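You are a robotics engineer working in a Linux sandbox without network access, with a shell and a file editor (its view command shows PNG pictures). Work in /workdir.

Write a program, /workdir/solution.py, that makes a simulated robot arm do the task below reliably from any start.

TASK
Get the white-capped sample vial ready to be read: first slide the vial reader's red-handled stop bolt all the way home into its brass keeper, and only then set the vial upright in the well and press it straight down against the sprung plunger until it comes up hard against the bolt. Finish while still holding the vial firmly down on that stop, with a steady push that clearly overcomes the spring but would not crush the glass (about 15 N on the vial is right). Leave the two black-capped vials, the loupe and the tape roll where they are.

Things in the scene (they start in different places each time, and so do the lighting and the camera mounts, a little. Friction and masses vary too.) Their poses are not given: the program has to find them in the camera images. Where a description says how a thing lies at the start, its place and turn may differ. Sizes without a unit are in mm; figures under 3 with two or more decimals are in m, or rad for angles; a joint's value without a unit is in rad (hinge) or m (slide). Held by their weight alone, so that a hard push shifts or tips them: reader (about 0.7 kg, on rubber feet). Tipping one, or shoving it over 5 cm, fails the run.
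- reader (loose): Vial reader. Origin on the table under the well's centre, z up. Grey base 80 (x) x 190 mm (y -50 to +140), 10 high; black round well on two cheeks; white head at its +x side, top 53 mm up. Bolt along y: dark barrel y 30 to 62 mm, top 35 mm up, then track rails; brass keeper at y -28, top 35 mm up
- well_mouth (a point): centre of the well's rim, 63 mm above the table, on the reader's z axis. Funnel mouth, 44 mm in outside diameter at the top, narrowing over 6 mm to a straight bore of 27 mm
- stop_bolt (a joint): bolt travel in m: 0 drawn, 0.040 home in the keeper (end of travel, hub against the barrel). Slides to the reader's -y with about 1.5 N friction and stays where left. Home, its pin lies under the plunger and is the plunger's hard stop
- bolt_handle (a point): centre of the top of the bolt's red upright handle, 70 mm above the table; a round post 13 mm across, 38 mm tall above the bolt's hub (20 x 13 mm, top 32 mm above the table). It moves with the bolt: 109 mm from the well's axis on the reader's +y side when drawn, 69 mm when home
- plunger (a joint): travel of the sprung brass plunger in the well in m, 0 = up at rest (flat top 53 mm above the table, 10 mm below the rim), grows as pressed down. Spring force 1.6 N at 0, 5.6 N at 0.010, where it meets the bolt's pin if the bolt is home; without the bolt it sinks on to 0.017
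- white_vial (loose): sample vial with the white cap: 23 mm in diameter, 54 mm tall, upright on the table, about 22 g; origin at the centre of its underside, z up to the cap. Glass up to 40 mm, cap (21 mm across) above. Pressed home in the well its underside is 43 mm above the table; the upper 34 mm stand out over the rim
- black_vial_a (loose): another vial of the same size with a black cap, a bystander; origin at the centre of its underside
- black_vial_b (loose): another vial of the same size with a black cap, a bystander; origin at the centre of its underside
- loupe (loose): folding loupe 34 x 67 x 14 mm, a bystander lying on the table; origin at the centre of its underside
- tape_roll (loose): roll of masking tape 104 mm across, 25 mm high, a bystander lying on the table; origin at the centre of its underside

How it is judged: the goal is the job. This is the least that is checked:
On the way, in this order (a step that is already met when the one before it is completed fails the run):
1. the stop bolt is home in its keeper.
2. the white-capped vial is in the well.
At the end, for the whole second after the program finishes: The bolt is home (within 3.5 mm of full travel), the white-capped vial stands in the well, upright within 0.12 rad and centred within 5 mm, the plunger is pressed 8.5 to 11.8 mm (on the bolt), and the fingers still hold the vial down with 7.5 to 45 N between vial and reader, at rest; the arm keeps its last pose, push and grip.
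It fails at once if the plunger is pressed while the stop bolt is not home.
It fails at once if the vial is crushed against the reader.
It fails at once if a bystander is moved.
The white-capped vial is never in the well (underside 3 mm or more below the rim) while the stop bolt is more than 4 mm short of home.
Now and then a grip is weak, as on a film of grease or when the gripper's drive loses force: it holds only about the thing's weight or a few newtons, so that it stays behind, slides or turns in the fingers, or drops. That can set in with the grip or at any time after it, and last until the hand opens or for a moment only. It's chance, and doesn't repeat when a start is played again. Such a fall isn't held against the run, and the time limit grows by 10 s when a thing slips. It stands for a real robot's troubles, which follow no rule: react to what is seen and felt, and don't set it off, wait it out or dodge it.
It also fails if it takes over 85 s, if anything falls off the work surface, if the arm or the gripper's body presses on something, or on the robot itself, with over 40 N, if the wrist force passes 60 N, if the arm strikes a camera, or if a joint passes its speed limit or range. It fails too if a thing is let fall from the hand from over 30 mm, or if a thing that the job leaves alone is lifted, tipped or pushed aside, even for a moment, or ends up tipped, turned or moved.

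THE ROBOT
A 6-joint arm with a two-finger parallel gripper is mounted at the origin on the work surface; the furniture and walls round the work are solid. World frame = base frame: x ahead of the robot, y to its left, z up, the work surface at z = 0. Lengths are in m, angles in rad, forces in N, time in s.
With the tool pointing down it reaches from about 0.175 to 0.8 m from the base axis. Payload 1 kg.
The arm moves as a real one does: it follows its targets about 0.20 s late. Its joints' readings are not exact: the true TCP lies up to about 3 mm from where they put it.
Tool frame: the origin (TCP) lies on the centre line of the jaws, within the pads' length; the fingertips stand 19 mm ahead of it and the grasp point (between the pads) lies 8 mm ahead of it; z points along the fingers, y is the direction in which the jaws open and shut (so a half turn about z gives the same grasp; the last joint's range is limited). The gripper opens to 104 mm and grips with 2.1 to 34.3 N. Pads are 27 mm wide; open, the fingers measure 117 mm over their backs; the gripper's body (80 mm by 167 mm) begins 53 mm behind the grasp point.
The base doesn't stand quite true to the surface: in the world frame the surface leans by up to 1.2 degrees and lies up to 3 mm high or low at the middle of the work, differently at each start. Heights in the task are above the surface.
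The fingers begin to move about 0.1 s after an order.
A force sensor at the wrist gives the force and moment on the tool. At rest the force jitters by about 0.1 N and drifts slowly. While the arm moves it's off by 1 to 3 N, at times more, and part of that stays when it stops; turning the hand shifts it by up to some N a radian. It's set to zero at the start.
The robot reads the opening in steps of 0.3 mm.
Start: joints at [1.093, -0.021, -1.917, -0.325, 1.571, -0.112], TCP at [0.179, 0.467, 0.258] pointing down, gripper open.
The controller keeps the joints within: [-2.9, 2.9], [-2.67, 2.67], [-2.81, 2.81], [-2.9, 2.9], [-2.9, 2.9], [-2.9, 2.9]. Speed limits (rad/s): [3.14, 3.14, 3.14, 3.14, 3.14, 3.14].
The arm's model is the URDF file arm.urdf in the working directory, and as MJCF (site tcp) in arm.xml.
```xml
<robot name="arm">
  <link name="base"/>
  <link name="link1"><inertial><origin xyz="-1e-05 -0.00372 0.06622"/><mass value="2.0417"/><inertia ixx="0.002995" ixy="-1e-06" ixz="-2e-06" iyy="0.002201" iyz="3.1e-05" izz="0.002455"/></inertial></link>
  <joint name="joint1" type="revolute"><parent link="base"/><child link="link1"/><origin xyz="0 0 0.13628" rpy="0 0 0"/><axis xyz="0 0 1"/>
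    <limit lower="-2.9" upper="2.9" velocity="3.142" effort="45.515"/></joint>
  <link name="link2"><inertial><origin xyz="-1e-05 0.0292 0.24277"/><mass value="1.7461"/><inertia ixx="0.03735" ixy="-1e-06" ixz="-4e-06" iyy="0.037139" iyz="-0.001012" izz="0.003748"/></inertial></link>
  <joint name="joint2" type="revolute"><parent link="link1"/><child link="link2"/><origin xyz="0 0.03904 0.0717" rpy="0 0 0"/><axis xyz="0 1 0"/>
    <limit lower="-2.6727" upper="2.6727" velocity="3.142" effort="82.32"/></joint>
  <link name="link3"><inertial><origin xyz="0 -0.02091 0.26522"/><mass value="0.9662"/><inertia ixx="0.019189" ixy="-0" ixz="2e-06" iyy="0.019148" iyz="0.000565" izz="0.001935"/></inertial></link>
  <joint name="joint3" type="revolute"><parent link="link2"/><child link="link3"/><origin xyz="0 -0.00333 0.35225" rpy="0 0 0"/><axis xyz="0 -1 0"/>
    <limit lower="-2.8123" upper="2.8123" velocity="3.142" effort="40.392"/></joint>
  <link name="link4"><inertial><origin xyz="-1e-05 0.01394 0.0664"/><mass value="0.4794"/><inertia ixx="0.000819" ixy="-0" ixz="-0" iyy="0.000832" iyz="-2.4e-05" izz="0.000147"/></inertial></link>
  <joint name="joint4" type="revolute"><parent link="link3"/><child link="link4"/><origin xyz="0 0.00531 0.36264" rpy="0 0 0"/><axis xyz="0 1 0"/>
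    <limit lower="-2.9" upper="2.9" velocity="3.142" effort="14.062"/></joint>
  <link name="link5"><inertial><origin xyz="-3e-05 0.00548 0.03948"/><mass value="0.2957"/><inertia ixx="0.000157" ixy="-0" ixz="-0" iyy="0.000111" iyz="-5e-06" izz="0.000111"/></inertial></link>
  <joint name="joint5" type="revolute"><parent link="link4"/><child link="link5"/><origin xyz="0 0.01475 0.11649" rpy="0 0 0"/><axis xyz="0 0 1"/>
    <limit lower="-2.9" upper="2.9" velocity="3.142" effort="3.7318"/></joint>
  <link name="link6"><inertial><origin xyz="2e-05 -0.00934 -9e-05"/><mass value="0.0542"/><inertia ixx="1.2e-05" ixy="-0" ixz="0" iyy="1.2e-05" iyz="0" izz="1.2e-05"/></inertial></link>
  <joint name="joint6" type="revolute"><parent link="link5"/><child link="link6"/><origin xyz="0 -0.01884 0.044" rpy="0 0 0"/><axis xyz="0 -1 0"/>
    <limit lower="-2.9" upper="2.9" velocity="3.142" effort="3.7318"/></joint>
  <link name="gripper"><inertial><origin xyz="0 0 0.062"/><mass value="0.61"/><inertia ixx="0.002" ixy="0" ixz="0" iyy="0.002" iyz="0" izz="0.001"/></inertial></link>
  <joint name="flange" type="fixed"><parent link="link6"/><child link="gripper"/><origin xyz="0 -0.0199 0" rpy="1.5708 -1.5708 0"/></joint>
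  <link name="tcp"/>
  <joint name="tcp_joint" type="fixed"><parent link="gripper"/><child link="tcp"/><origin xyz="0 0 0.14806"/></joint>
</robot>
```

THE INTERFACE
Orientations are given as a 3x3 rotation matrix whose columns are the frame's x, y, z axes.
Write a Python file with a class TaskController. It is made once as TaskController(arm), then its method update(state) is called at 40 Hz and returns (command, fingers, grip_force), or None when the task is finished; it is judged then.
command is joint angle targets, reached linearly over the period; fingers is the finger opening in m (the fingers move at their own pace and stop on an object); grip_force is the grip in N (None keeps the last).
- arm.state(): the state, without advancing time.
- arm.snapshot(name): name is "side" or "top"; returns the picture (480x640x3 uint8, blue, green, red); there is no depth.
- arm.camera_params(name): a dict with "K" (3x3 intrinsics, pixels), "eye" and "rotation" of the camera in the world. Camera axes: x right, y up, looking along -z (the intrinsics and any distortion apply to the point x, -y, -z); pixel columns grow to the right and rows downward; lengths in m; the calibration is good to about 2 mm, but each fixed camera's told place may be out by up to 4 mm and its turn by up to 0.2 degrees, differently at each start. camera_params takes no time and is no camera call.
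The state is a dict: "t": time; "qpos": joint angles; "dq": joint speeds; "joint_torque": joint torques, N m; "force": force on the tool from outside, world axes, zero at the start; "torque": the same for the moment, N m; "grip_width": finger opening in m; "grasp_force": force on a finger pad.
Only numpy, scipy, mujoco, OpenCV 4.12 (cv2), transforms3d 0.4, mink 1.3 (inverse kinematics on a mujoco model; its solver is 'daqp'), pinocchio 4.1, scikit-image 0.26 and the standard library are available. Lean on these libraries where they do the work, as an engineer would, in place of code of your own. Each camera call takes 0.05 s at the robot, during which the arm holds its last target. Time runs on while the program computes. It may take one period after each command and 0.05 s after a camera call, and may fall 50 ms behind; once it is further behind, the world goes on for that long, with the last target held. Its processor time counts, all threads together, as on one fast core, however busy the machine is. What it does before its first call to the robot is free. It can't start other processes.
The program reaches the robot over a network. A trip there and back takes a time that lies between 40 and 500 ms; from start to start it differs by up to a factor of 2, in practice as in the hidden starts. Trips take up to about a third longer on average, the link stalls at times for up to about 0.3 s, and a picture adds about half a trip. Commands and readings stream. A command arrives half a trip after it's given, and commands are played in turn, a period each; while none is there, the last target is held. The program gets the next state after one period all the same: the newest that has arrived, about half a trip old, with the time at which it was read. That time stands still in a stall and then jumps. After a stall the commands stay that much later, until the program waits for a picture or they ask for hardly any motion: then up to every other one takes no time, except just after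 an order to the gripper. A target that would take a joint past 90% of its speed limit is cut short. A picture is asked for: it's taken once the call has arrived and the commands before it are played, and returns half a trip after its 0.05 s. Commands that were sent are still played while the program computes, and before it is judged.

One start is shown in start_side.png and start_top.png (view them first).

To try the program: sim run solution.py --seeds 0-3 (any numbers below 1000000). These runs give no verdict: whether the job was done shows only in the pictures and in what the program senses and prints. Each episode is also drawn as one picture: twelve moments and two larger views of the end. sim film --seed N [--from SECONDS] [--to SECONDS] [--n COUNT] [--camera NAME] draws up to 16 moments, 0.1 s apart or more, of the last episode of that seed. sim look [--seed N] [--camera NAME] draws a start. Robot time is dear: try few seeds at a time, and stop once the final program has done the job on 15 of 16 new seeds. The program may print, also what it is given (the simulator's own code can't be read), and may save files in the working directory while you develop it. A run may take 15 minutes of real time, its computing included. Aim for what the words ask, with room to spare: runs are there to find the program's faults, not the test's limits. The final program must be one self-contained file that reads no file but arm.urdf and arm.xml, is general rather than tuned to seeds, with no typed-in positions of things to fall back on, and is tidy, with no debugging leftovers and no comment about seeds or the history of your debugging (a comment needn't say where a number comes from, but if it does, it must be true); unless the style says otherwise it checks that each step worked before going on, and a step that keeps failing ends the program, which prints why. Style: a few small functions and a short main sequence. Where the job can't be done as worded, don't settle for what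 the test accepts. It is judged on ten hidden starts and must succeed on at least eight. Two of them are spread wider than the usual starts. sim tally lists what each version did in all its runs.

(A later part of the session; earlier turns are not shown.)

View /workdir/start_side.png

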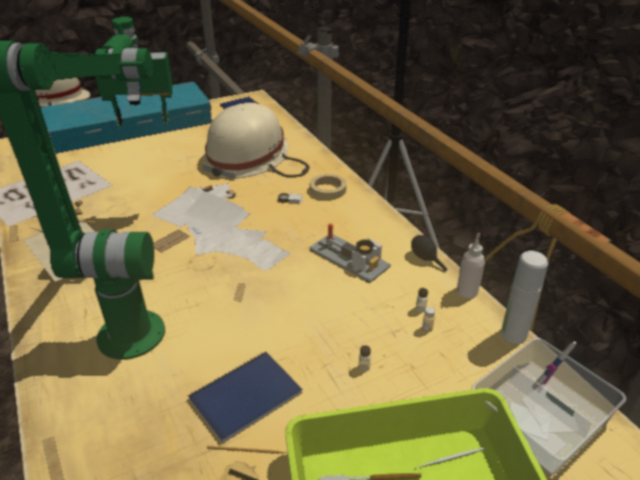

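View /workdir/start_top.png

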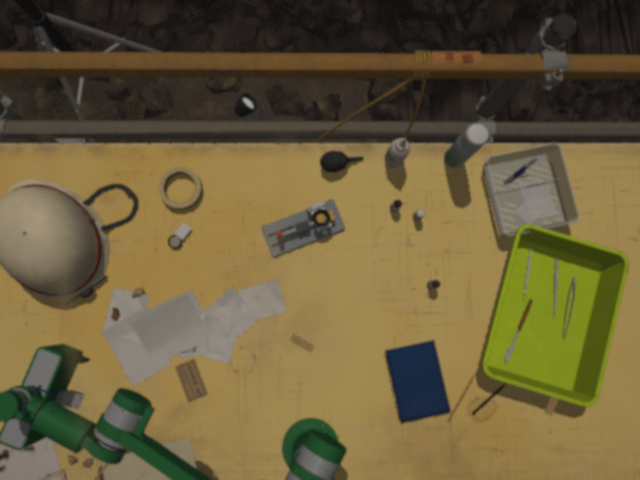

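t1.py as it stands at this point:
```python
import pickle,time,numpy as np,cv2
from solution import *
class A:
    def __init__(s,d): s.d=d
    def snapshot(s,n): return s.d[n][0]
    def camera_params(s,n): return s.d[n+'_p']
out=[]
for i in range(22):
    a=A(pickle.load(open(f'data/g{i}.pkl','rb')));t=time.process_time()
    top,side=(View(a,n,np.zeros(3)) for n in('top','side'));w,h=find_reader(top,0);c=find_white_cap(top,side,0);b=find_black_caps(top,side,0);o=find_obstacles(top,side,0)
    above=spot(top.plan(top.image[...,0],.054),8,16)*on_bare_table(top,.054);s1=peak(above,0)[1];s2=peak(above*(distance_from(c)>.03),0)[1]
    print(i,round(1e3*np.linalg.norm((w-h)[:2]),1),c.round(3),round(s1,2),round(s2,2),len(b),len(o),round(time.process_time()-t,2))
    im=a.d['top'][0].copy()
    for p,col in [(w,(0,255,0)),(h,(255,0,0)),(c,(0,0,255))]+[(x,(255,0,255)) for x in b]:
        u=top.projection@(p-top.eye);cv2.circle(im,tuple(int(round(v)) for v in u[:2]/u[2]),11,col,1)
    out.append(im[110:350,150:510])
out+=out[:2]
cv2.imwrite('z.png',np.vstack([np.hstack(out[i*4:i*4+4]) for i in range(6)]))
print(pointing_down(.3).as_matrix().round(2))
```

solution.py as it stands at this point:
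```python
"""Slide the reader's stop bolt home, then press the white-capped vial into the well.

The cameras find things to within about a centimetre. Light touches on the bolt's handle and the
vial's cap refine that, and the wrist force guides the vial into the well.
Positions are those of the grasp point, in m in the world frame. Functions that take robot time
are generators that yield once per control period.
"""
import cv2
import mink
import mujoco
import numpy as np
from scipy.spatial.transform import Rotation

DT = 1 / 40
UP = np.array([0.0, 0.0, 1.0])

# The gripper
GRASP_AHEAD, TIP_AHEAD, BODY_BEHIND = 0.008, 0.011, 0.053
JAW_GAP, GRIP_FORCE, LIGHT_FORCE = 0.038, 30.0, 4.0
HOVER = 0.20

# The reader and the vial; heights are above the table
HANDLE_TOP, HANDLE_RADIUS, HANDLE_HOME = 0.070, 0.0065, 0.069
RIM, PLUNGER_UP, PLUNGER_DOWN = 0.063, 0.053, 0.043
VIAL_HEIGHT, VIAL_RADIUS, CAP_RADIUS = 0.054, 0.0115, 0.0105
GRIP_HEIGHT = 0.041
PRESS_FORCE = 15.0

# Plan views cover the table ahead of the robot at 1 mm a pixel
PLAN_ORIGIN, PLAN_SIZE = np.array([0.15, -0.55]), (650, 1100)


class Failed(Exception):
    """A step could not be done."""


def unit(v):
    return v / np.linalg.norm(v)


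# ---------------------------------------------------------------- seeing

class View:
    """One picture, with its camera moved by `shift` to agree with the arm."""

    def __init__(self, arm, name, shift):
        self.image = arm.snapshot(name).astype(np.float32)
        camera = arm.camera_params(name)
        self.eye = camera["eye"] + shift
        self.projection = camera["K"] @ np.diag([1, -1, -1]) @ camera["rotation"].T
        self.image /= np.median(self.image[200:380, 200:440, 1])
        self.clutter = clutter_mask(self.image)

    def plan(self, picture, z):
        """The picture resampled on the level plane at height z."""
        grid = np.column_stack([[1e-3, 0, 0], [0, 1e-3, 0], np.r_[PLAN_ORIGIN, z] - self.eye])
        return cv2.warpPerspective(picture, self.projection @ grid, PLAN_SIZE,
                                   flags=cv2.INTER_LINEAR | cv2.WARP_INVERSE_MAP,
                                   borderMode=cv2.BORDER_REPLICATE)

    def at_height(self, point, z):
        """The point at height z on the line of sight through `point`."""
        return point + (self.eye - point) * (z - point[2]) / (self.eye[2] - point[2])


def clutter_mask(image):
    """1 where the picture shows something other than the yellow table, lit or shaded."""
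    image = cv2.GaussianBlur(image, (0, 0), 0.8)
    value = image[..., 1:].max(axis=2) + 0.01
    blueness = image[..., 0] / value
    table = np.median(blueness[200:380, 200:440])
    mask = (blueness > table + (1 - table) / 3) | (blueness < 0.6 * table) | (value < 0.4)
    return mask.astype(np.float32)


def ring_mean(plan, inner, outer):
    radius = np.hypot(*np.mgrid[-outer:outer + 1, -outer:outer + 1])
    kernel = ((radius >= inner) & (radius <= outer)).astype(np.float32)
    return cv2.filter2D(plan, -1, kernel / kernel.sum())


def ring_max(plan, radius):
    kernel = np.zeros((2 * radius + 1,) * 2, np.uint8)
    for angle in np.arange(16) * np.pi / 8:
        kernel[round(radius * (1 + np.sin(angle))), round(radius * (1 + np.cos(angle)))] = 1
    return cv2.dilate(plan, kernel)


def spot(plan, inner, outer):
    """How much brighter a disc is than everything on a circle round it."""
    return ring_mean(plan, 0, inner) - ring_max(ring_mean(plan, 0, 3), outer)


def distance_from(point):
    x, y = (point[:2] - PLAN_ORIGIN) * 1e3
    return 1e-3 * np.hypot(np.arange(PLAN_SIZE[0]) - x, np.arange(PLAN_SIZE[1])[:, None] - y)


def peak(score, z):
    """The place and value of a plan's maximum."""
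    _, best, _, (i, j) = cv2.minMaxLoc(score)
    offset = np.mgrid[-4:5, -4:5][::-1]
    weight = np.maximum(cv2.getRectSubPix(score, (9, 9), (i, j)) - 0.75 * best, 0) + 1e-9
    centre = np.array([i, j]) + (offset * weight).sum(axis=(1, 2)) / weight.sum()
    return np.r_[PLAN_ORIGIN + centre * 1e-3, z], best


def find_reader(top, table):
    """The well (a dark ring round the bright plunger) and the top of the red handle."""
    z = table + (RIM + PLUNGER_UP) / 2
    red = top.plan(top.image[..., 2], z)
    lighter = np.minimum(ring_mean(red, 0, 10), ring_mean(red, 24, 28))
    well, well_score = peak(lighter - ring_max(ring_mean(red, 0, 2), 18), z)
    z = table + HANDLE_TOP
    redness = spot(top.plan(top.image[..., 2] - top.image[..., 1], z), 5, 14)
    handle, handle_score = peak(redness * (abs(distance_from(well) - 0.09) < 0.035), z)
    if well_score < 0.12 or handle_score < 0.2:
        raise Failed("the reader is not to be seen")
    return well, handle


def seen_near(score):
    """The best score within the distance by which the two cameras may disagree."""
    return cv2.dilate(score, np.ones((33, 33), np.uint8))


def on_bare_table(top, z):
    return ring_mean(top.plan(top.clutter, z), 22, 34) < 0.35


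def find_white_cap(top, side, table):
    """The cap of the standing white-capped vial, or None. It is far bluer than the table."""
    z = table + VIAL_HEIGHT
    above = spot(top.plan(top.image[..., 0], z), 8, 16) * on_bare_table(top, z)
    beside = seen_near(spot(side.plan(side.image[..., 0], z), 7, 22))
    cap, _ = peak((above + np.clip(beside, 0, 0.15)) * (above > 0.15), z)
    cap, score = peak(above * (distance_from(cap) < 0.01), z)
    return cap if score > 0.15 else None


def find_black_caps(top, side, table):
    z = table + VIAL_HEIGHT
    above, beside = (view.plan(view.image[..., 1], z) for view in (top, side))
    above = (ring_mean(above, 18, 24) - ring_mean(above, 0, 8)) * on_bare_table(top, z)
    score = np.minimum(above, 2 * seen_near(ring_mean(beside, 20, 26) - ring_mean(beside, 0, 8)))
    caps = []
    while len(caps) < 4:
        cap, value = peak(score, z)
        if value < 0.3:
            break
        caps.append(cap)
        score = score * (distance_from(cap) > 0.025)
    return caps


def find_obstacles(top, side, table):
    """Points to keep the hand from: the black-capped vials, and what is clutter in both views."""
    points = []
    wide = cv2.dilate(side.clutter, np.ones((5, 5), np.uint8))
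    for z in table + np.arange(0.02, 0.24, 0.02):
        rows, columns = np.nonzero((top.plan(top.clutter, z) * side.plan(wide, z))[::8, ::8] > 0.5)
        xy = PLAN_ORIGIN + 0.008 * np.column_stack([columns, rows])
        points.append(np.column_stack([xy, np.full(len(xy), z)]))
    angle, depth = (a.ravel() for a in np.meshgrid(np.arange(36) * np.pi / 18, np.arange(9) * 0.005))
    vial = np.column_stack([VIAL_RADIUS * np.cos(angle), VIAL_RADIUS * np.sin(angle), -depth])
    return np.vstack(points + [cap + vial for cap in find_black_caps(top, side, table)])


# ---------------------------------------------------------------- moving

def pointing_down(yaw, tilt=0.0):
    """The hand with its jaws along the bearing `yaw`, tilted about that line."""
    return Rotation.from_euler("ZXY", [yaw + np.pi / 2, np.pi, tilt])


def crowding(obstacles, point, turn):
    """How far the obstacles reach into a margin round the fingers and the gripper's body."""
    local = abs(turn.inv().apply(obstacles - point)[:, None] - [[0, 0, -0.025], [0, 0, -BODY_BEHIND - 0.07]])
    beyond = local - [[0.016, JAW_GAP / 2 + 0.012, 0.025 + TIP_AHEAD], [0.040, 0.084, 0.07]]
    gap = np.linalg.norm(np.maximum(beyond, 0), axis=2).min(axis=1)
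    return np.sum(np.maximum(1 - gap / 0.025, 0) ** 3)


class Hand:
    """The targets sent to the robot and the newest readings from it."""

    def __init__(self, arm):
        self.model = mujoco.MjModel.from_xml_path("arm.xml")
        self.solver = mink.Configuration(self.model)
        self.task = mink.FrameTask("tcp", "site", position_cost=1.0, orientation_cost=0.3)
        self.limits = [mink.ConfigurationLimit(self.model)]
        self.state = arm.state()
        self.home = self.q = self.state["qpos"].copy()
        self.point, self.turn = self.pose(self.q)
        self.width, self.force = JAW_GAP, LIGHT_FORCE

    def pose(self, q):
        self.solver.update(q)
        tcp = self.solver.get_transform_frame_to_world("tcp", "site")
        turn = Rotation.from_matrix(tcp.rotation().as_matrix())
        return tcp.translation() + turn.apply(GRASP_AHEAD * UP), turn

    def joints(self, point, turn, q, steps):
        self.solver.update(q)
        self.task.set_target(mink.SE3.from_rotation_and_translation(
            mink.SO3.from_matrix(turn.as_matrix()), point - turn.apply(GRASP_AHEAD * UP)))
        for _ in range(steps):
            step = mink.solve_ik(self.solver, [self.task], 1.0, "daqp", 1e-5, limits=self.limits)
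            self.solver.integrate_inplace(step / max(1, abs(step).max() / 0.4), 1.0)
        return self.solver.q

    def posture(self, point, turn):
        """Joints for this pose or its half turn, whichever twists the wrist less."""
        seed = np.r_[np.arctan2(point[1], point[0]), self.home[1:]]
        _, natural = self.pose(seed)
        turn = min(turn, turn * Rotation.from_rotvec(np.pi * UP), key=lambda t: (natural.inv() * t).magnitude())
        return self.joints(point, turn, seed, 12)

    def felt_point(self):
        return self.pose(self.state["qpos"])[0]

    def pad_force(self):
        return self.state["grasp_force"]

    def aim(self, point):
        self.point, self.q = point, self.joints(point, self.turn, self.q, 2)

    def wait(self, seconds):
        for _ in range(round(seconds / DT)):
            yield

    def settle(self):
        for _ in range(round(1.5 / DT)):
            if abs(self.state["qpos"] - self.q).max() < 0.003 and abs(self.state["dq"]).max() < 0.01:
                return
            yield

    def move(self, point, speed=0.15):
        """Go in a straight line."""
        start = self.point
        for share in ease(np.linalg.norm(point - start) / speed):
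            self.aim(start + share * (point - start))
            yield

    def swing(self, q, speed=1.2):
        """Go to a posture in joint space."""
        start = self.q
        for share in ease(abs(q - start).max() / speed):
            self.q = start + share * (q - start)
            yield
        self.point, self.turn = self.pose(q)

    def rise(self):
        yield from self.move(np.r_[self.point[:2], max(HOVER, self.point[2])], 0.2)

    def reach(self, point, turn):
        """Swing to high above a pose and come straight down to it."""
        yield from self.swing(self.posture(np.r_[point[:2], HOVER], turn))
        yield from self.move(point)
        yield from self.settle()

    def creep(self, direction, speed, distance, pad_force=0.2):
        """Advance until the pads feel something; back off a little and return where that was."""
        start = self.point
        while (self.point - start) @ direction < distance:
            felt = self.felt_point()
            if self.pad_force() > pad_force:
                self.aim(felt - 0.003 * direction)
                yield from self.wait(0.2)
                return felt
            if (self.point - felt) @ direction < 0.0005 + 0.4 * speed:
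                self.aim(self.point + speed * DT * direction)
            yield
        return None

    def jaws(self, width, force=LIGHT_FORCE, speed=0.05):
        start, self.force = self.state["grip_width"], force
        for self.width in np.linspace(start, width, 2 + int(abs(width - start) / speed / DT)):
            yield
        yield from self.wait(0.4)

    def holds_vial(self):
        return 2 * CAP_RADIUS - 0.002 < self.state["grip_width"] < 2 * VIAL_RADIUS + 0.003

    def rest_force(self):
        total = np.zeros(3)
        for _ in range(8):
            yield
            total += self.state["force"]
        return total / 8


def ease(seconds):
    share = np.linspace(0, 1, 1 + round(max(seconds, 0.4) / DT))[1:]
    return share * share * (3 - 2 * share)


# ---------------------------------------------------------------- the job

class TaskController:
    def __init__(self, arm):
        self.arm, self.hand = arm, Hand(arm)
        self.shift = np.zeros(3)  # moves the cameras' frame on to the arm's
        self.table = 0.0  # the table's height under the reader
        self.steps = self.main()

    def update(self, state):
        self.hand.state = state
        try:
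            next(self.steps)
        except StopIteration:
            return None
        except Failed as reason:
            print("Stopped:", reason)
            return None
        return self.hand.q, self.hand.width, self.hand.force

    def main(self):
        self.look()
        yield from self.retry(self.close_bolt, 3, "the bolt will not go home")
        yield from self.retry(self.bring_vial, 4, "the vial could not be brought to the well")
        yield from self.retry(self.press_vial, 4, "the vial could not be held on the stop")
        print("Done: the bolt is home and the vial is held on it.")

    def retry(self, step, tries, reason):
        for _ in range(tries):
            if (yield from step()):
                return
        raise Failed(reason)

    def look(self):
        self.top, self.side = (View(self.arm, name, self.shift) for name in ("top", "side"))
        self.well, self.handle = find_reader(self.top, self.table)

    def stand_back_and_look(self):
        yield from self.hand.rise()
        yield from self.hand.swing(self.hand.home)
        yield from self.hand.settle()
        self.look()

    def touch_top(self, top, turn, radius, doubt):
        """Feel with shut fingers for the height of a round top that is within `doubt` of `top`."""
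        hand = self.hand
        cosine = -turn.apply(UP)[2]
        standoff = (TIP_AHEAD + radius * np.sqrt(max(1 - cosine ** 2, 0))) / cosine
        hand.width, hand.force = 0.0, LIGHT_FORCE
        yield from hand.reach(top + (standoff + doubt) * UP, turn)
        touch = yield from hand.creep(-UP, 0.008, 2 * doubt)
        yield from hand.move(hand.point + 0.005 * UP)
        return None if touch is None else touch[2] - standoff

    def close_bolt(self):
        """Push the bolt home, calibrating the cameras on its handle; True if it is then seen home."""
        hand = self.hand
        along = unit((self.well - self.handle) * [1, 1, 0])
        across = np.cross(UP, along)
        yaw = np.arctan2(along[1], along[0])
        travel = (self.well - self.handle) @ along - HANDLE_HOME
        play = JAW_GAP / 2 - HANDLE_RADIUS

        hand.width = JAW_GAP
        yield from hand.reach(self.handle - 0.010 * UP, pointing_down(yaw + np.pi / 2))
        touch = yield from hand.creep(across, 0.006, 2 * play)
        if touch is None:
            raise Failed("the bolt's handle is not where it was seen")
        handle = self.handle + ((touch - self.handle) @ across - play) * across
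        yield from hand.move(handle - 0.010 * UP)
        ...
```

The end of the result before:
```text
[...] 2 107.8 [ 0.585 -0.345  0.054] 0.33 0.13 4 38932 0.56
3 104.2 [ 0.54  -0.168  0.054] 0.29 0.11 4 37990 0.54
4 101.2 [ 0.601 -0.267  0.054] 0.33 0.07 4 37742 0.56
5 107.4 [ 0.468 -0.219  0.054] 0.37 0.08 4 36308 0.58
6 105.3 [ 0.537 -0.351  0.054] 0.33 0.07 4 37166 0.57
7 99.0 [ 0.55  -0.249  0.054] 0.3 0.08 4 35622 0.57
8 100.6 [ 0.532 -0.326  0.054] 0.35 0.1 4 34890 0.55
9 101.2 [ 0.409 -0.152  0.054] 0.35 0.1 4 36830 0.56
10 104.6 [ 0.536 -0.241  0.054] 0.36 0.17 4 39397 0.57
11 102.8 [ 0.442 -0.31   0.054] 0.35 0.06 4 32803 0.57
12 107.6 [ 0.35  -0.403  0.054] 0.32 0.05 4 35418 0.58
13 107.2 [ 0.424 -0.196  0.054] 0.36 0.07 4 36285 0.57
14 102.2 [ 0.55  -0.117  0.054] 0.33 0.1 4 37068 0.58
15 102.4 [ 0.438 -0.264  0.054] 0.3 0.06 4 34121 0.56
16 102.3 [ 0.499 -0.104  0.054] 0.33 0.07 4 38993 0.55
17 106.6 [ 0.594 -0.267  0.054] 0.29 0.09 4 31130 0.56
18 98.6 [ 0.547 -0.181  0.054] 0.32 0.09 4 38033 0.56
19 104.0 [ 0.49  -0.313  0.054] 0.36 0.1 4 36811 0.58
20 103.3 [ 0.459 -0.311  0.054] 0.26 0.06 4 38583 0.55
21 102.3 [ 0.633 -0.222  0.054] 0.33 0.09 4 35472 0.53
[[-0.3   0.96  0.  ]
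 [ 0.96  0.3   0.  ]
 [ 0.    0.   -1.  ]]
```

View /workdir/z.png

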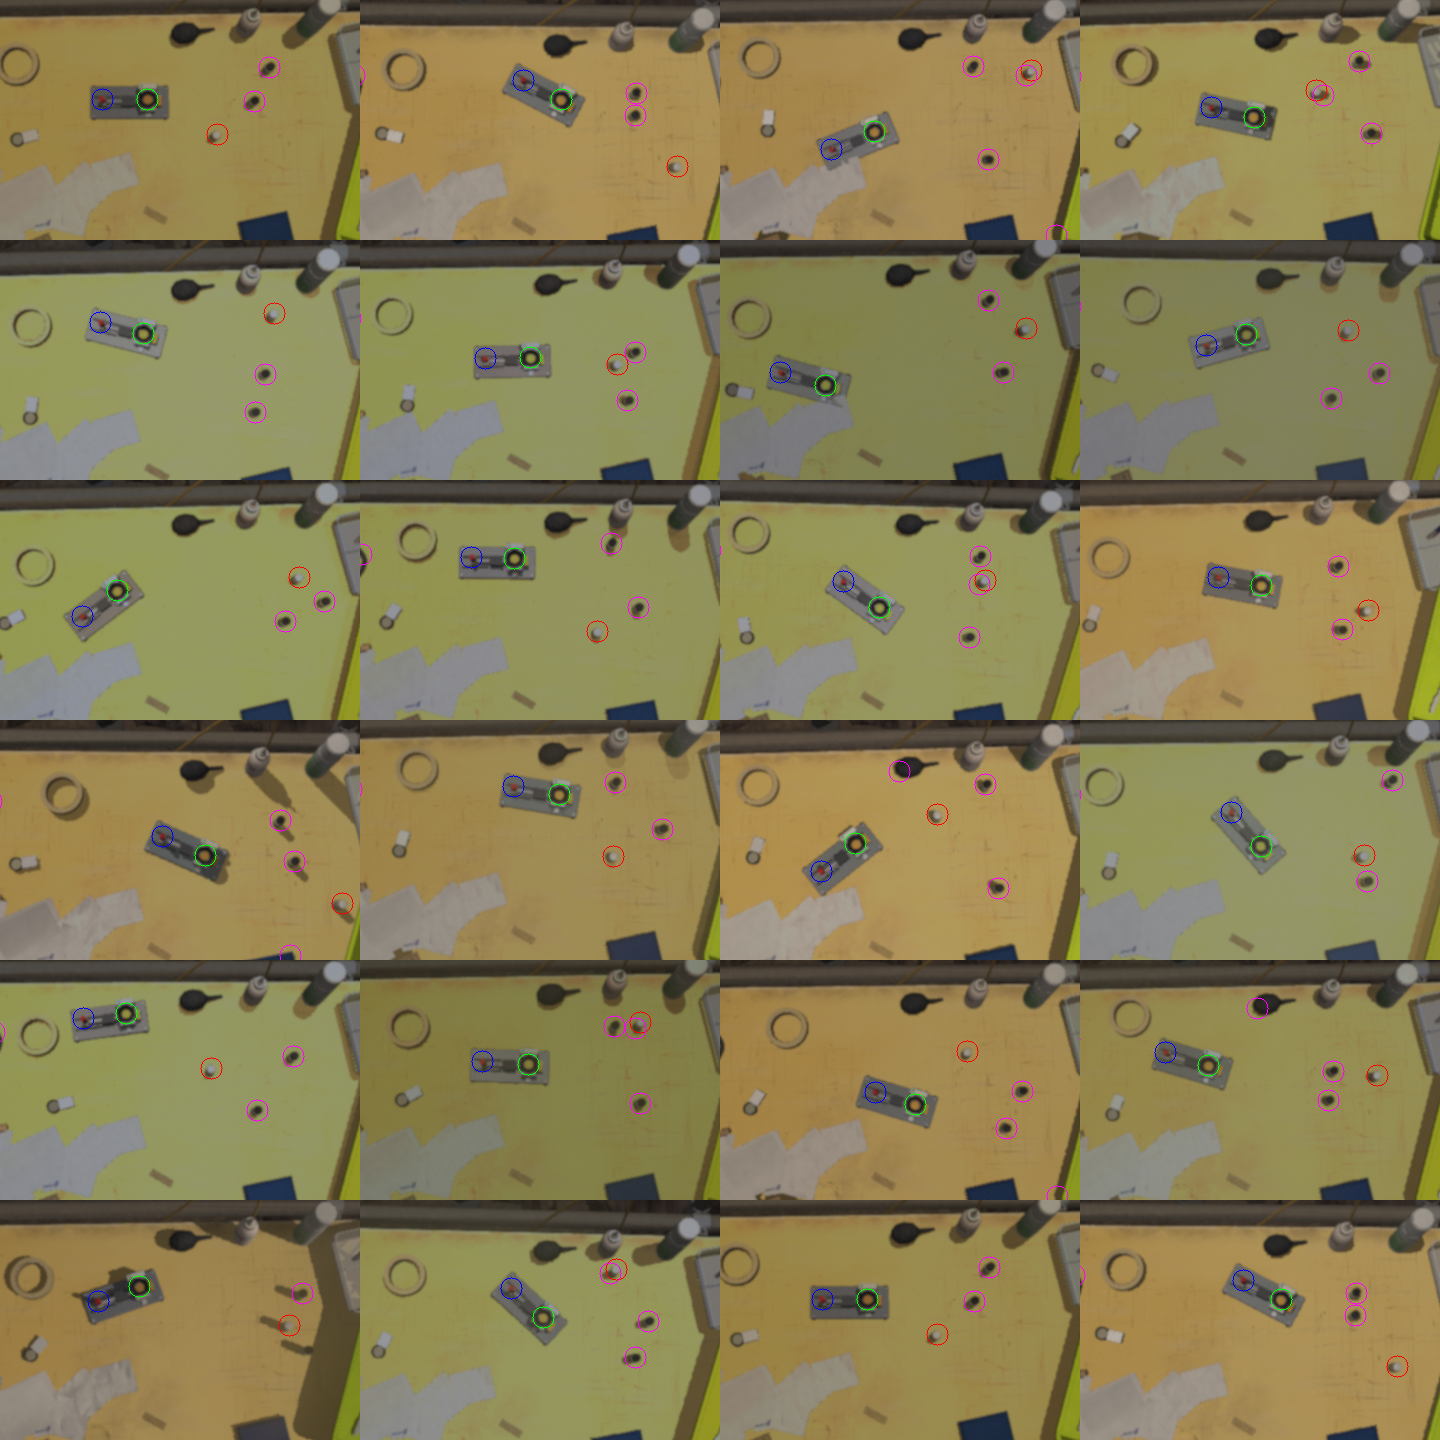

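```bash
cd /workdir; python - <<'E'
s=open('solution.py').read()
a=s.index('def find_white_cap');b=s.index('def find_obstacles')
s=s[:a]+'''def log_plan(view, channel, z):
    """A plan of one colour in which contrast is the same in light and shade."""
    return view.plan(np.log(view.image[..., channel] + 0.05), z)


def find_white_cap(top, side, table):
    """The cap of the standing white-capped vial, or None. It is far bluer than the table."""
    z = table + VIAL_HEIGHT
    above = spot(log_plan(top, 0, z), 8, 16) * on_bare_table(top, z)
    beside = seen_near(spot(log_plan(side, 0, z), 7, 22))
    cap, _ = peak(above + np.clip(beside, 0, 0.2) * (above > 0.2), z)
    cap, score = peak(above * (distance_from(cap) < 0.01), z)
    return cap if score > 0.2 else None


def find_black_caps(top, side, table):
    """Every spot at cap height that is dark in both views; a few too many do no harm."""
    z = table + VIAL_HEIGHT
    above, beside = log_plan(top, 1, z), log_plan(side, 1, z)
    above = (ring_mean(above, 18, 24) - ring_mean(above, 0, 8)) * on_bare_table(top, z)
    score = np.minimum(above, seen_near(ring_mean(beside, 20, 26) - ring_mean(beside, 0, 8)))
    caps = []
    while len(caps) < 10:
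        cap, value = peak(score, z)
        if value < 0.3:
            break
        caps.append(cap)
        score = score * (distance_from(cap) > 0.025)
    return caps


'''+s[b:]
s=s.replace('def find_obstacles(top, side, table):','def find_obstacles(top, side, table, vial):').replace('''    vial = np.column_stack([VIAL_RADIUS * np.cos(angle), VIAL_RADIUS * np.sin(angle), -depth])
    return np.vstack(points + [cap + vial for cap in find_black_caps(top, side, table)])''','''    wall = np.column_stack([VIAL_RADIUS * np.cos(angle), VIAL_RADIUS * np.sin(angle), -depth])
    points = np.vstack(points)
    others = [cap + wall for cap in find_black_caps(top, side, table) if level_gap(cap, vial) > 0.028]
    return np.vstack([points[level_gap(points, vial) > 0.03]] + others)''')
s=s.replace('''# ---------------------------------------------------------------- seeing''','''def level_gap(a, b):
    return np.linalg.norm((a - b)[..., :2], axis=-1)


# ---------------------------------------------------------------- seeing''')
a=s.index('def crowding');b=s.index('class Hand')
s=s[:a]+'''def crowding(obstacles, point, turn):
    """How far the obstacles reach into a margin round the fingers and the gripper's body."""
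    local = turn.inv().apply(obstacles - point)
    fingers = abs(local - [0, 0, -0.025]) - [0.016, JAW_GAP / 2 + 0.012, 0.025 + TIP_AHEAD]
    body = abs(local - [0, 0, -BODY_BEHIND - 0.07]) - [0.040, 0.084, 0.07]
    gap = np.minimum(*(np.linalg.norm(np.maximum(box, 0), axis=1) for box in (fingers, body)))
    return np.sum(np.maximum(1 - gap / 0.025, 0) ** 3)


def freest_grasp(obstacles, path):
    """The turn of the hand that keeps it clearest along a path; untilted if there is room."""
    near = [obstacles[np.linalg.norm(obstacles - point - 0.08 * UP, axis=1) < 0.16] for point in path]

    def cost(angles):
        turn = pointing_down(*angles)
        return 20 * abs(angles[1]) + sum(crowding(o, p, turn) for o, p in zip(near, path))

    angles = [(yaw, tilt) for yaw in np.arange(18) * np.pi / 18 for tilt in (0.0, -0.3, 0.3)]
    return pointing_down(*min(angles, key=cost))


'''+s[b:]
a=s.index('    def touch_top')
s=s[:a]+'''    def touch_top(self, top, radius):
        """Feel with shut fingers for the height of a round top, starting just above it."""
        hand = self.hand
        cosine = -hand.turn.apply(UP)[2]
        standoff = (TIP_AHEAD + radius * np.sqrt(max(1 - cosine ** 2, 0))) / cosine
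        hand.width = 0.0
        yield from hand.move(top + (standoff + HEIGHT_DOUBT) * UP)
        yield from hand.settle()
        touch = yield from hand.creep(-UP, 0.008, 2 * HEIGHT_DOUBT + 0.003)
        yield from hand.move(hand.point + 0.006 * UP)
        return None if touch is None else touch[2] - standoff

    def touch_handle(self, handle, direction, speed):
        """With the handle between the open jaws, feel where it is along the jaws' direction."""
        play = JAW_GAP / 2 - HANDLE_RADIUS
        yield from self.hand.jaws(JAW_GAP, speed=0.2)
        yield from self.hand.move(handle - 0.010 * UP)
        yield from self.hand.settle()
        touch = yield from self.hand.creep(direction, speed, 2 * play + 0.003)
        if touch is None:
            raise Failed("the bolt's handle is not where it was seen")
        return handle + ((touch - handle) @ direction - play) * direction

    def close_bolt(self):
        """Push the bolt home, calibrating the cameras on its handle; True if it is then seen home."""
        hand = self.hand
        along = unit((self.well - self.handle) * [1, 1, 0])
        yaw = np.arctan2(along[1], along[0])
        travel = level_gap(self.well, self.handle) - HANDLE_HOME

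        yield from hand.hover(self.handle, pointing_down(yaw + np.pi / 2))
        handle = yield from self.touch_handle(self.handle, np.cross(UP, along), 0.006)
        yield from hand.move(handle - 0.010 * UP)
        yield from hand.move(handle + 0.025 * UP)
        yield from hand.settle()
        yield from hand.jaws(0.0, speed=0.2)
        height = yield from self.touch_top(handle, 0.0)
        if height is None:
            raise Failed("the top of the bolt's handle could not be felt")
        handle[2], self.table = height, height - HANDLE_TOP
        yield from hand.swing(hand.posture(handle + 0.025 * UP, pointing_down(yaw)), 1.5)
        handle = yield from self.touch_handle(handle, along, 0.012)
        self.shift = self.shift + handle - self.top.at_height(self.handle, height)

        # One pad pushes; the last millimetres are slow, so that the stop is felt before the reader slides.
        ahead = JAW_GAP / 2 - HANDLE_RADIUS + travel - 0.004
        yield from hand.move(handle - 0.010 * UP + ahead * along, 0.025)
        yield from hand.settle()
        yield from hand.creep(along, 0.003, 0.009, min(max(hand.pad_force(), 0.7) + 0.4, 1.6))
        yield from hand.move(hand.point - 0.005 * along)
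        yield from self.stand_back_and_look()
        return level_gap(self.well, self.handle) < HANDLE_HOME + 0.0025

    def bring_vial(self):
        """Fetch the vial and stand it on the plunger; True if it is still in the hand there."""
        hand = self.hand
        cap = find_white_cap(self.top, self.side, self.table)
        if cap is None:
            raise Failed("the white-capped vial is not to be seen")
        grasp = cap - (VIAL_HEIGHT - GRIP_HEIGHT) * UP
        carry = self.table + RIM + GRIP_HEIGHT + 0.025
        lifted, over_well = np.r_[cap[:2], carry], np.r_[self.well[:2], carry]
        obstacles = find_obstacles(self.top, self.side, self.table, cap)
        turn = freest_grasp(obstacles, [grasp, (grasp + lifted) / 2, lifted, 0.75 * lifted + 0.25 * over_well])

        hand.width = 0.0
        yield from hand.hover(cap, turn)
        height = yield from self.touch_top(cap, CAP_RADIUS)
        if height is not None:
            grasp = self.top.at_height(cap, height) - (VIAL_HEIGHT - GRIP_HEIGHT) * UP
            yield from hand.jaws(JAW_GAP, speed=0.2)
            yield from self.grip(grasp)
            for point in (np.r_[grasp[:2], carry], over_well):
                if hand.holds_vial():
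                    yield from hand.move(point, 0.15)
            if hand.holds_vial():
                yield from self.lower_into_well()
            if hand.holds_vial():
                return True
        print("The vial is not in the hand; looking for it again.")
        yield from hand.jaws(JAW_GAP)
        yield from self.stand_back_and_look()
        return False

    def grip(self, point):
        yield from self.hand.move(point, 0.06)
        yield from self.hand.settle()
        yield from self.hand.jaws(0.016, speed=0.04)
        yield from self.hand.jaws(0.0, GRIP_FORCE, speed=0.2)

    def load(self):
        """The force of the reader on the vial."""
        return self.hand.state["force"] - self.tare

    def underside(self):
        """The height above the table of the vial's underside, if it has not slid in the fingers."""
        return self.hand.felt_point()[2] - GRIP_HEIGHT - self.table

    def comply(self, sink, give):
        """One period of sinking at `sink` m/s and giving way to side force at `give` m/s per N."""
        side = self.load() * [1, 1, 0]
        size = np.linalg.norm(side)
        velocity = side / max(size, 1e-6) * np.clip(give * (size - 0.8), 0, 0.003) - sink * UP
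        if self.hand.felt_point()[2] - self.hand.point[2] < 0.005 or sink < 0:
            self.hand.aim(self.hand.point + velocity * DT)

    def lower_into_well(self):
        """Let the vial down through the funnel until it meets the plunger."""
        hand = self.hand
        yield from hand.settle()
        self.tare = yield from hand.rest_force()
        slid = hand.state["grip_width"] < CAP_RADIUS + VIAL_RADIUS
        if not slid:
            yield from hand.move(np.r_[self.well[:2], self.table + RIM + GRIP_HEIGHT + 0.011], 0.04)
        for _ in range(round(8 / DT)):
            side, up = np.linalg.norm(self.load()[:2]), self.load()[2]
            if not hand.holds_vial() or self.underside() < PLUNGER_UP - 0.001 or (up > 2.5 and side < 1.5):
                return
            self.comply(0.008 * np.clip(1 - max(side - 1.0, up - 2.0) / 1.5, -0.2, 1), 0.001)
            yield

    def press_vial(self):
        """Press until the push is steady; True if the vial is then down on the bolt, else grip it anew."""
        hand, steady = self.hand, 0
        for _ in range(round(10 / DT)):
            short = PRESS_FORCE - self.load()[2]
            steady = steady + 1 if abs(short) < 1.5 else 0
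            if steady * DT > 1.0 or self.underside() < PLUNGER_DOWN - 0.004 or not hand.holds_vial():
                break
            self.comply(0.00022 * short * min(1, max(abs(short) - 0.3, 0)), 0.0002)
            yield
        if steady * DT > 1.0 and abs(self.underside() - PLUNGER_DOWN) < 0.003:
            return True
        print("The vial is not down on the stop; gripping it anew.")
        yield from self.regrip()
        return False

    def regrip(self):
        """Let the spring up, let the vial stand free in the well, and take it at the proper height."""
        hand = self.hand
        limit = hand.felt_point()[2] + PLUNGER_UP - PLUNGER_DOWN
        while self.load()[2] > 1.0 and hand.point[2] < limit:
            self.comply(-0.008, 0.0002)
            yield
        yield from hand.settle()
        yield from hand.jaws(JAW_GAP, speed=0.04)
        self.tare = yield from hand.rest_force()
        yield from self.grip(np.r_[hand.point[:2], self.table + PLUNGER_UP + GRIP_HEIGHT])
        if not hand.holds_vial():
            raise Failed("the vial is no longer in the well")
'''
a=s.index('    def reach(');b=s.index('    def creep')
s=s[:a]+'''    def hover(self, point, turn):
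        """Swing to high above a point."""
        yield from self.swing(self.posture(np.r_[point[:2], HOVER], turn))

'''+s[b:]
s=s.replace("HOVER = 0.20\n","HOVER = 0.20\n").replace("PRESS_FORCE = 15.0\n","PRESS_FORCE = 15.0\nHEIGHT_DOUBT = 0.011  # how far the leaning table may put a top from its expected height\n")
s=s.replace("        self.steps = self.main()","        self.tare = np.zeros(3)  # the wrist's reading with the vial hanging free\n        self.steps = self.main()")
open('solution.py','w').write(s)
E
sed -i 's/o=find_obstacles(top,side,0)/o=find_obstacles(top,side,0,c);g=c-[0,0,.013];l=np.r_[c[:2],.129];R=freest_grasp(o,[g,(g+l)\/2,l,.75*l+.25*np.r_[w[:2],.129]]);print("   tilt",round(R.as_matrix()[2,0],2),"crowd",round(crowding(o,g,R),1),end=" ")/; s/spot(top.plan(top.image\[...,0\],.054),8,16)/spot(log_plan(top,0,.054),8,16)/' t1.py
python - <<'E'
s=open('/workdir/t1.py').read()
s=s.replace("    out.append(im","""    for hx,hy,zz in((.04,.084,-.053),(.0135,.026,0)):
        P=g+R.apply([[hx,hy,zz],[-hx,hy,zz],[-hx,-hy,zz],[hx,-hy,zz]]);U=(P-top.eye)@top.projection.T;cv2.polylines(im,[np.int32(U[:,:2]/U[:,2:]+.5)],True,(255,255,0),1)
    out.append(im""")
open('/workdir/t1.py','w').write(s)
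E
python t1.py
```

View /workdir/z.png

```text
   tilt 0.0 crowd 0.0 0 104.8 [ 0.425 -0.123  0.054] 0.37 0.16 10 37216 0.69
   tilt 0.0 crowd 5.7 1 100.8 [ 0.384 -0.338  0.054] 0.39 0.27 10 40211 0.63
   tilt -0.3 crowd 40.1 2 107.8 [ 0.585 -0.345  0.054] 0.39 0.28 10 40856 0.66
   tilt 0.0 crowd 0.0 3 104.2 [ 0.54  -0.168  0.054] 0.37 0.11 10 39924 0.64
   tilt -0.3 crowd 15.1 4 101.2 [ 0.601 -0.267  0.054] 0.37 0.09 10 39671 0.66
   tilt 0.0 crowd 0.1 5 107.4 [ 0.468 -0.219  0.054] 0.42 0.09 10 38242 0.65
   tilt -0.3 crowd 13.4 6 105.3 [ 0.537 -0.351  0.054] 0.38 0.1 10 39099 0.67
   tilt -0.3 crowd 1.3 7 99.0 [ 0.55  -0.249  0.054] 0.34 0.14 10 37552 0.65
   tilt -0.3 crowd 5.0 8 100.6 [ 0.532 -0.326  0.054] 0.43 0.09 10 36823 0.65
   tilt 0.0 crowd 1.1 9 101.2 [ 0.409 -0.152  0.054] 0.41 0.19 10 38761 0.62
   tilt -0.3 crowd 1.0 10 104.6 [ 0.536 -0.241  0.054] 0.43 0.34 10 41002 0.65
   tilt 0.0 crowd 0.1 11 102.8 [ 0.442 -0.31   0.054] 0.44 0.08 10 34738 0.63
   tilt -0.3 crowd 5.6 12 107.6 [ 0.35  -0.403  0.054] 0.39 0.06 10 37346 0.65
   tilt 0.0 crowd 0.0 13 107.2 [ 0.424 -0.196  0.054] 0.43 0.11 10 38211 0.65
   tilt -0.3 crowd 0.0 14 102.2 [ 0.55  -0.117  0.054] 0.4 0.24 10 38998 0.66
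   tilt 0.3 crowd 0.0 15 102.4 [ 0.438 -0.264  0.054] 0.34 0.08 10 36054 0.67
   tilt 0.3 crowd 0.7 16 102.3 [ 0.5   -0.104  0.054] 0.38 0.1 10 40913 0.67
   tilt -0.3 crowd 15.5 17 106.6 [ 0.595 -0.267  0.054] 0.38 0.17 10 32737 0.68
   tilt 0.0 crowd 0.0 18 98.6 [ 0.547 -0.181  0.054] 0.4 0.08 10 39962 0.64
   tilt 0.0 crowd 1.4 19 104.0 [ 0.49  -0.313  0.054] 0.45 0.1 10 38746 0.65
   tilt 0.0 crowd 0.0 20 103.3 [ 0.459 -0.311  0.054] 0.34 0.1 10 40513 0.67
   tilt -0.3 crowd 58.4 21 102.3 [ 0.633 -0.222  0.054] 0.4 0.13 10 37392 0.7
[[-0.3   0.96  0.  ]
 [ 0.96  0.3   0.  ]
 [ 0.    0.   -1.  ]]
```

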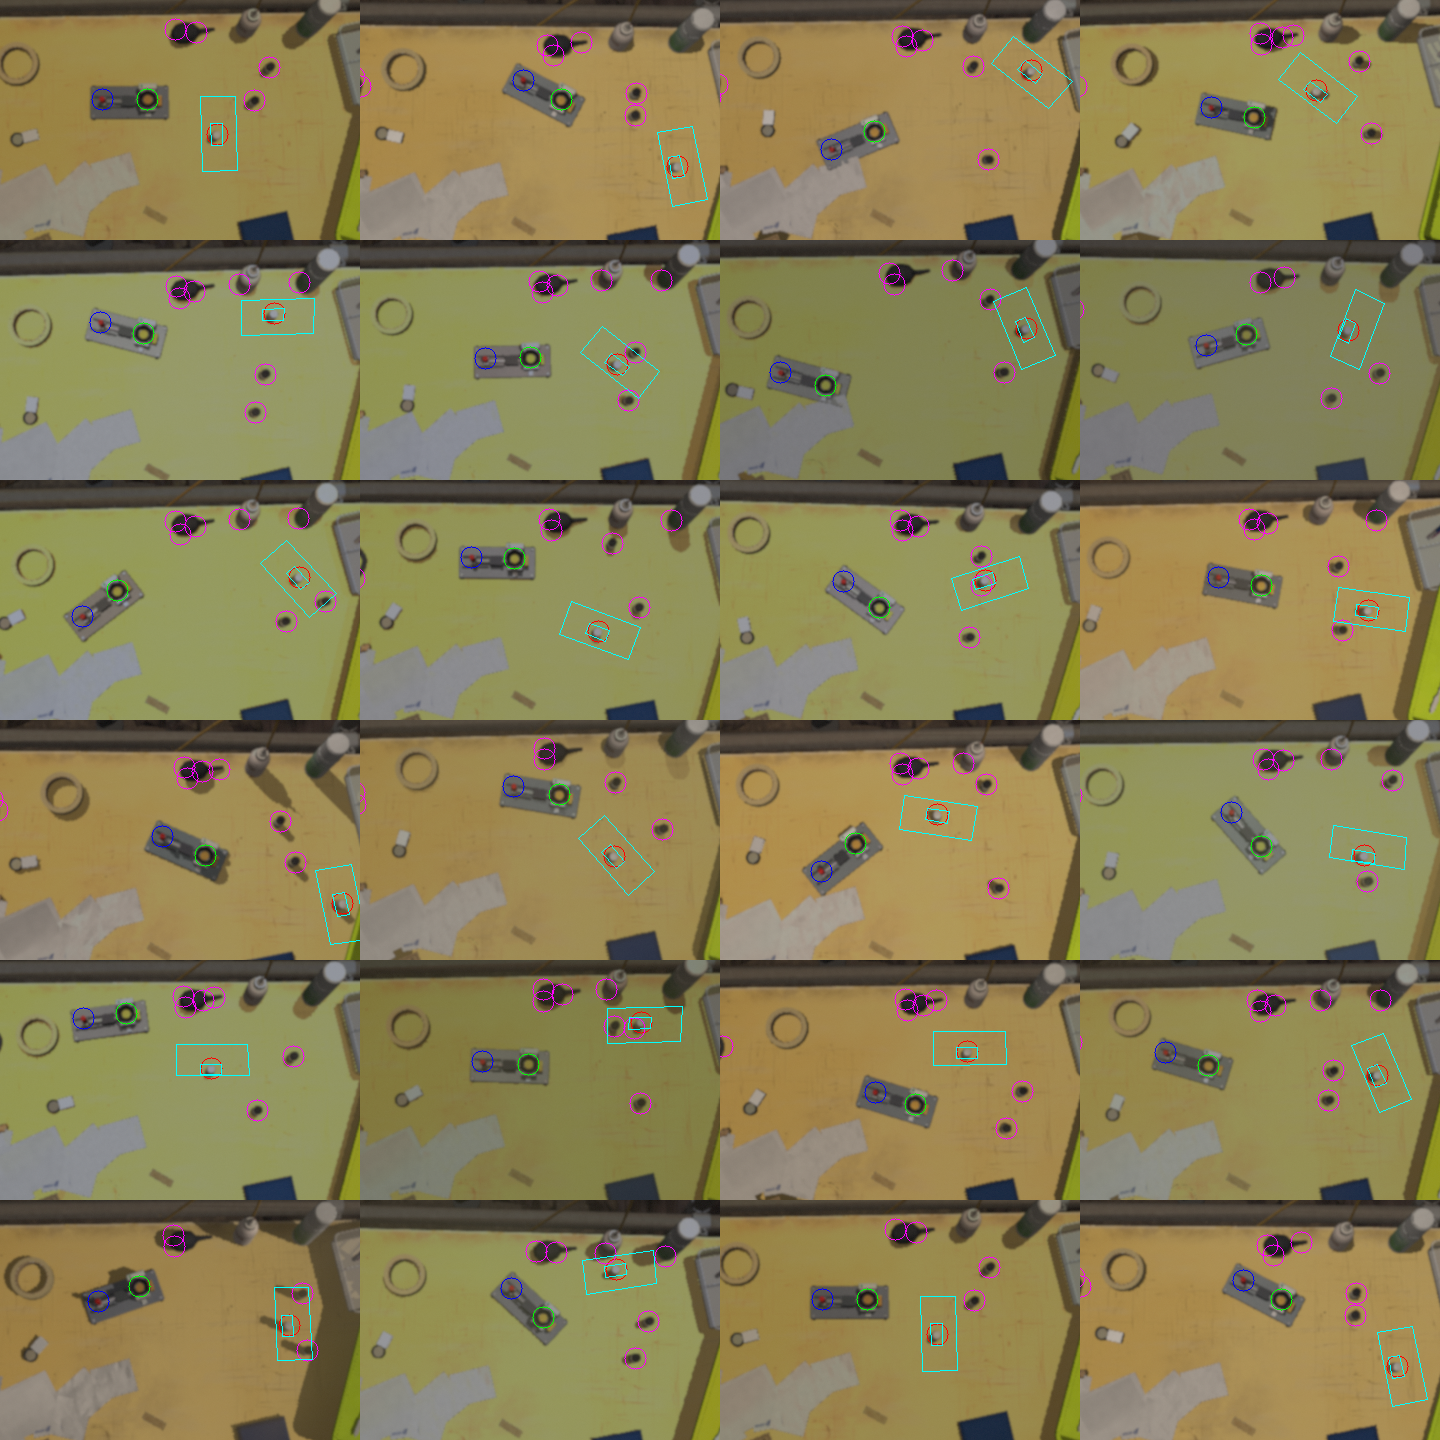

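```bash
cd /workdir; python - <<'E'
s=open('solution.py').read()
s=s.replace('''    above = spot(log_plan(top, 0, z), 8, 16) * on_bare_table(top, z)
    beside = seen_near(spot(log_plan(side, 0, z), 7, 22))
    cap, _ = peak(above + np.clip(beside, 0, 0.2) * (above > 0.2), z)
    cap, score = peak(above * (distance_from(cap) < 0.01), z)
    return cap if score > 0.2 else None''','''    light = np.clip(ring_mean(top.plan(top.image[..., 1], z), 22, 34), 0.6, 1)
    above = spot(top.plan(top.image[..., 0], z), 8, 16) / light * on_bare_table(top, z)
    beside = seen_near(spot(side.plan(side.image[..., 0], z), 7, 22))
    cap, _ = peak(above + np.clip(beside, 0, 0.15) * (above > 0.15), z)
    cap, score = peak(above * (distance_from(cap) < 0.01), z)
    return cap if score > 0.15 else None''').replace("len(caps) < 10","len(caps) < 20").replace("20 * abs(angles[1])","30 * abs(angles[1])")
open('solution.py','w').write(s)
E
cat > logtail.py <<'E'


import pickle as _pk, os as _os, inspect as _in
_Base=TaskController
_V=View.__init__; _pics=[]
def _vi(s,arm,name,shift):
    class A:
        def snapshot(_,n): im=arm.snapshot(n); _pics.append((n,im,arm.camera_params(n),shift.copy())); return im
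        def camera_params(_,n): return arm.camera_params(n)
    _V(s,A(),name,shift)
View.__init__=_vi
class TaskController(_Base):
    def __init__(s,arm):
        super().__init__(arm); s.L=[]; s.last=None; s.n=len(_os.listdir("logs")); s.peak=np.zeros(3)
    def where(s):
        g=s.steps;o=[]
        while g is not None and hasattr(g,"gi_code"):
            o.append(g.gi_code.co_name);g=g.gi_yieldfrom
        return o
    def inject(s,w,st,out): return out
    def update(s,st):
        out=super().update(st); h=s.hand; w=s.where(); p=h.felt_point()
        s.L.append(("/".join(w[2:]),st["t"],*(h.point*1e3),*(p*1e3),*st["force"],*(st["force"]-s.tare),st["grip_width"]*1e3,st["grasp_force"],s.underside()*1e3))
        key=[x for x in w if x in("close_bolt","bring_vial","press_vial","regrip","lower_into_well","grip","stand_back_and_look","right_vial")]
        if key!=s.last or out is None:
            print("%5.1f"%st["t"],"/".join(key),"p",(p*1e3).round(1),"load",s.load().round(1),"w %.1f pad %.1f under %.1f"%(st["grip_width"]*1e3,st["grasp_force"],s.underside()*1e3),"well",(s.well[:2]*1e3).round(1),"gap %.1f"%(1e3*level_gap(s.well,s.handle)));s.last=key
        if out is None:
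            print("log",s.n,"shift",(s.shift*1e3).round(1),"table %.1f"%(s.table*1e3),"tilt %.2f"%np.arccos(min(1,-h.turn.apply(UP)[2])));_pk.dump((s.L,_pics,s.table),open("logs/%d.pkl"%s.n,"wb"));return None
        return s.inject(w,st,out)
E
cat > show.py <<'E'
import pickle,sys
L=pickle.load(open(f'logs/{sys.argv[1]}.pkl','rb'))[0];a,b,k=float(sys.argv[2]),float(sys.argv[3]),int(sys.argv[4])
for l in [l for l in L if a<=l[1]<=b][::k]: print("%5.2f cmd %6.1f %6.1f %6.1f felt %6.1f %6.1f %6.1f F %5.1f %5.1f %5.1f L %5.1f %5.1f %5.1f w %4.1f pad %5.2f u %5.1f"%l[1:],l[0][-28:])
E
mkdir -p logs; cat solution.py logtail.py > dev.py; sim run dev.py --seeds 0-1
```

```text
seed 0: ran (61.73 s, 0.68 s of it while the program computed)
  peaks (forces smoothed over 0.04 s; joint_speed as a share of its limit): {'wrist_N': 15.31, 'joint_speed': 0.68}
  printed:
      0.0 close_bolt p [177.2 466.6 248. ] load [0. 0. 0.] w 103.9 pad 0.0 under 207.0 well [539.8 -68.6] gap 100.8
     17.7 close_bolt/stand_back_and_look p [566.8 -13.7  66. ] load [ 5.7 -9.9 -0.3] w 38.0 pad 0.0 under 19.9 well [539.8 -68.6] gap 100.8
     19.9 bring_vial p [178.1 466.6 248.1] load [-0.  -0.   0.1] w 38.0 pad 0.0 under 202.1 well [539.9 -67.1] gap 68.6
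     27.4 bring_vial/grip p [ 384.6 -334.7   74. ] load [  1.4 -15.2  -0.1] w 35.6 pad 0.0 under 28.0 well [539.9 -67.1] gap 68.6
     30.1 bring_vial p [ 384.8 -336.2   41.2] load [  1.3 -15.2   0.3] w 22.3 pad 30.0 under -4.8 well [539.9 -67.1] gap 68.6
     32.9 bring_vial/lower_into_well p [522.2 -94.9 134.3] load [  1.6 -15.4  -0.4] w 22.3 pad 30.0 under 88.3 well [539.9 -67.1] gap 68.6
     36.9 press_vial p [540.3 -67.3 101.4] load [-1.   0.1  2.7] w 22.3 pad 30.0 under 55.4 well [539.9 -67.1] gap 68.6
    The vial is not down on the stop; gripping it anew.
     46.9 press_vial/regrip p [540.4 -67.2 100.9] load [-3.   1.1 12.9] w 22.3 pad 30.0 under 54.9 well [539.9 -67.1] gap 68.6
     48.8 press_vial/regrip/grip p [536.  -66.7 100.6] load [-0.   0.   0.1] w 38.0 pad 0.0 under 54.5 well [539.9 -67.1] gap 68.6
     50.9 press_vial p [536.4 -66.3  99.3] load [ 0.5 -0.   1. ] w 22.3 pad 30.0 under 53.2 well [539.9 -67.1] gap 68.6
    Done: the bolt is home and the vial is held on it.
     60.4  p [537.7 -67.   88.4] load [-2.  1. 14.] w 22.3 pad 30.0 under 42.4 well [539.9 -67.1] gap 68.6
    log 0 shift [1.  1.4 0. ] table 5.0 tilt 0.00
seed 1: ran (46.31 s, 0.63 s of it while the program computed)
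  peaks (forces smoothed over 0.04 s; joint_speed as a share of its limit): {'wrist_N': 13.9, 'joint_speed': 0.68}
  printed:
      0.0 close_bolt p [176.5 465.6 246.8] load [0. 0. 0.] w 103.9 pad 0.0 under 205.8 well [509.9  37.3] gap 104.8
     20.6 close_bolt/stand_back_and_look p [514.6  93.5  61. ] load [-5.9 -0.4  0.1] w 38.0 pad 0.0 under 19.0 well [509.9  37.3] gap 104.8
     22.8 bring_vial p [177.3 465.3 246.5] load [0.3 0.1 0.2] w 38.0 pad 0.0 under 204.6 well [514.9  35. ] gap 68.0
     29.1 bring_vial/grip p [ 430.1 -125.1   75.6] load [-7.4  7.5 -0.2] w 38.0 pad 0.0 under 33.7 well [514.9  35. ] gap 68.0
     31.8 bring_vial p [ 430.  -125.    42.7] load [-7.6  7.5  0.4] w 22.3 pad 30.0 under 0.8 well [514.9  35. ] gap 68.0
     33.5 bring_vial/lower_into_well p [501.9  12.7 130.5] load [-8.9  7.7 -0.1] w 22.3 pad 30.0 under 88.6 well [514.9  35. ] gap 68.0
     37.8 press_vial p [515.3  35.   95.1] load [-0.   0.3  2.6] w 22.0 pad 30.0 under 53.2 well [514.9  35. ] gap 68.0
    Done: the bolt is home and the vial is held on it.
     44.9  p [516.4  34.9  86.8] load [-2.4  0.3 14.1] w 22.3 pad 30.1 under 44.9 well [514.9  35. ] gap 68.0
    log 0 shift [ 5.  -2.1  0. ] table 0.9 tilt 0.00
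seed 0 drawn, picture: /workdir/pics/film_25_0.png
seed 1 drawn, picture: /workdir/pics/film_25_1.png
2 run
```

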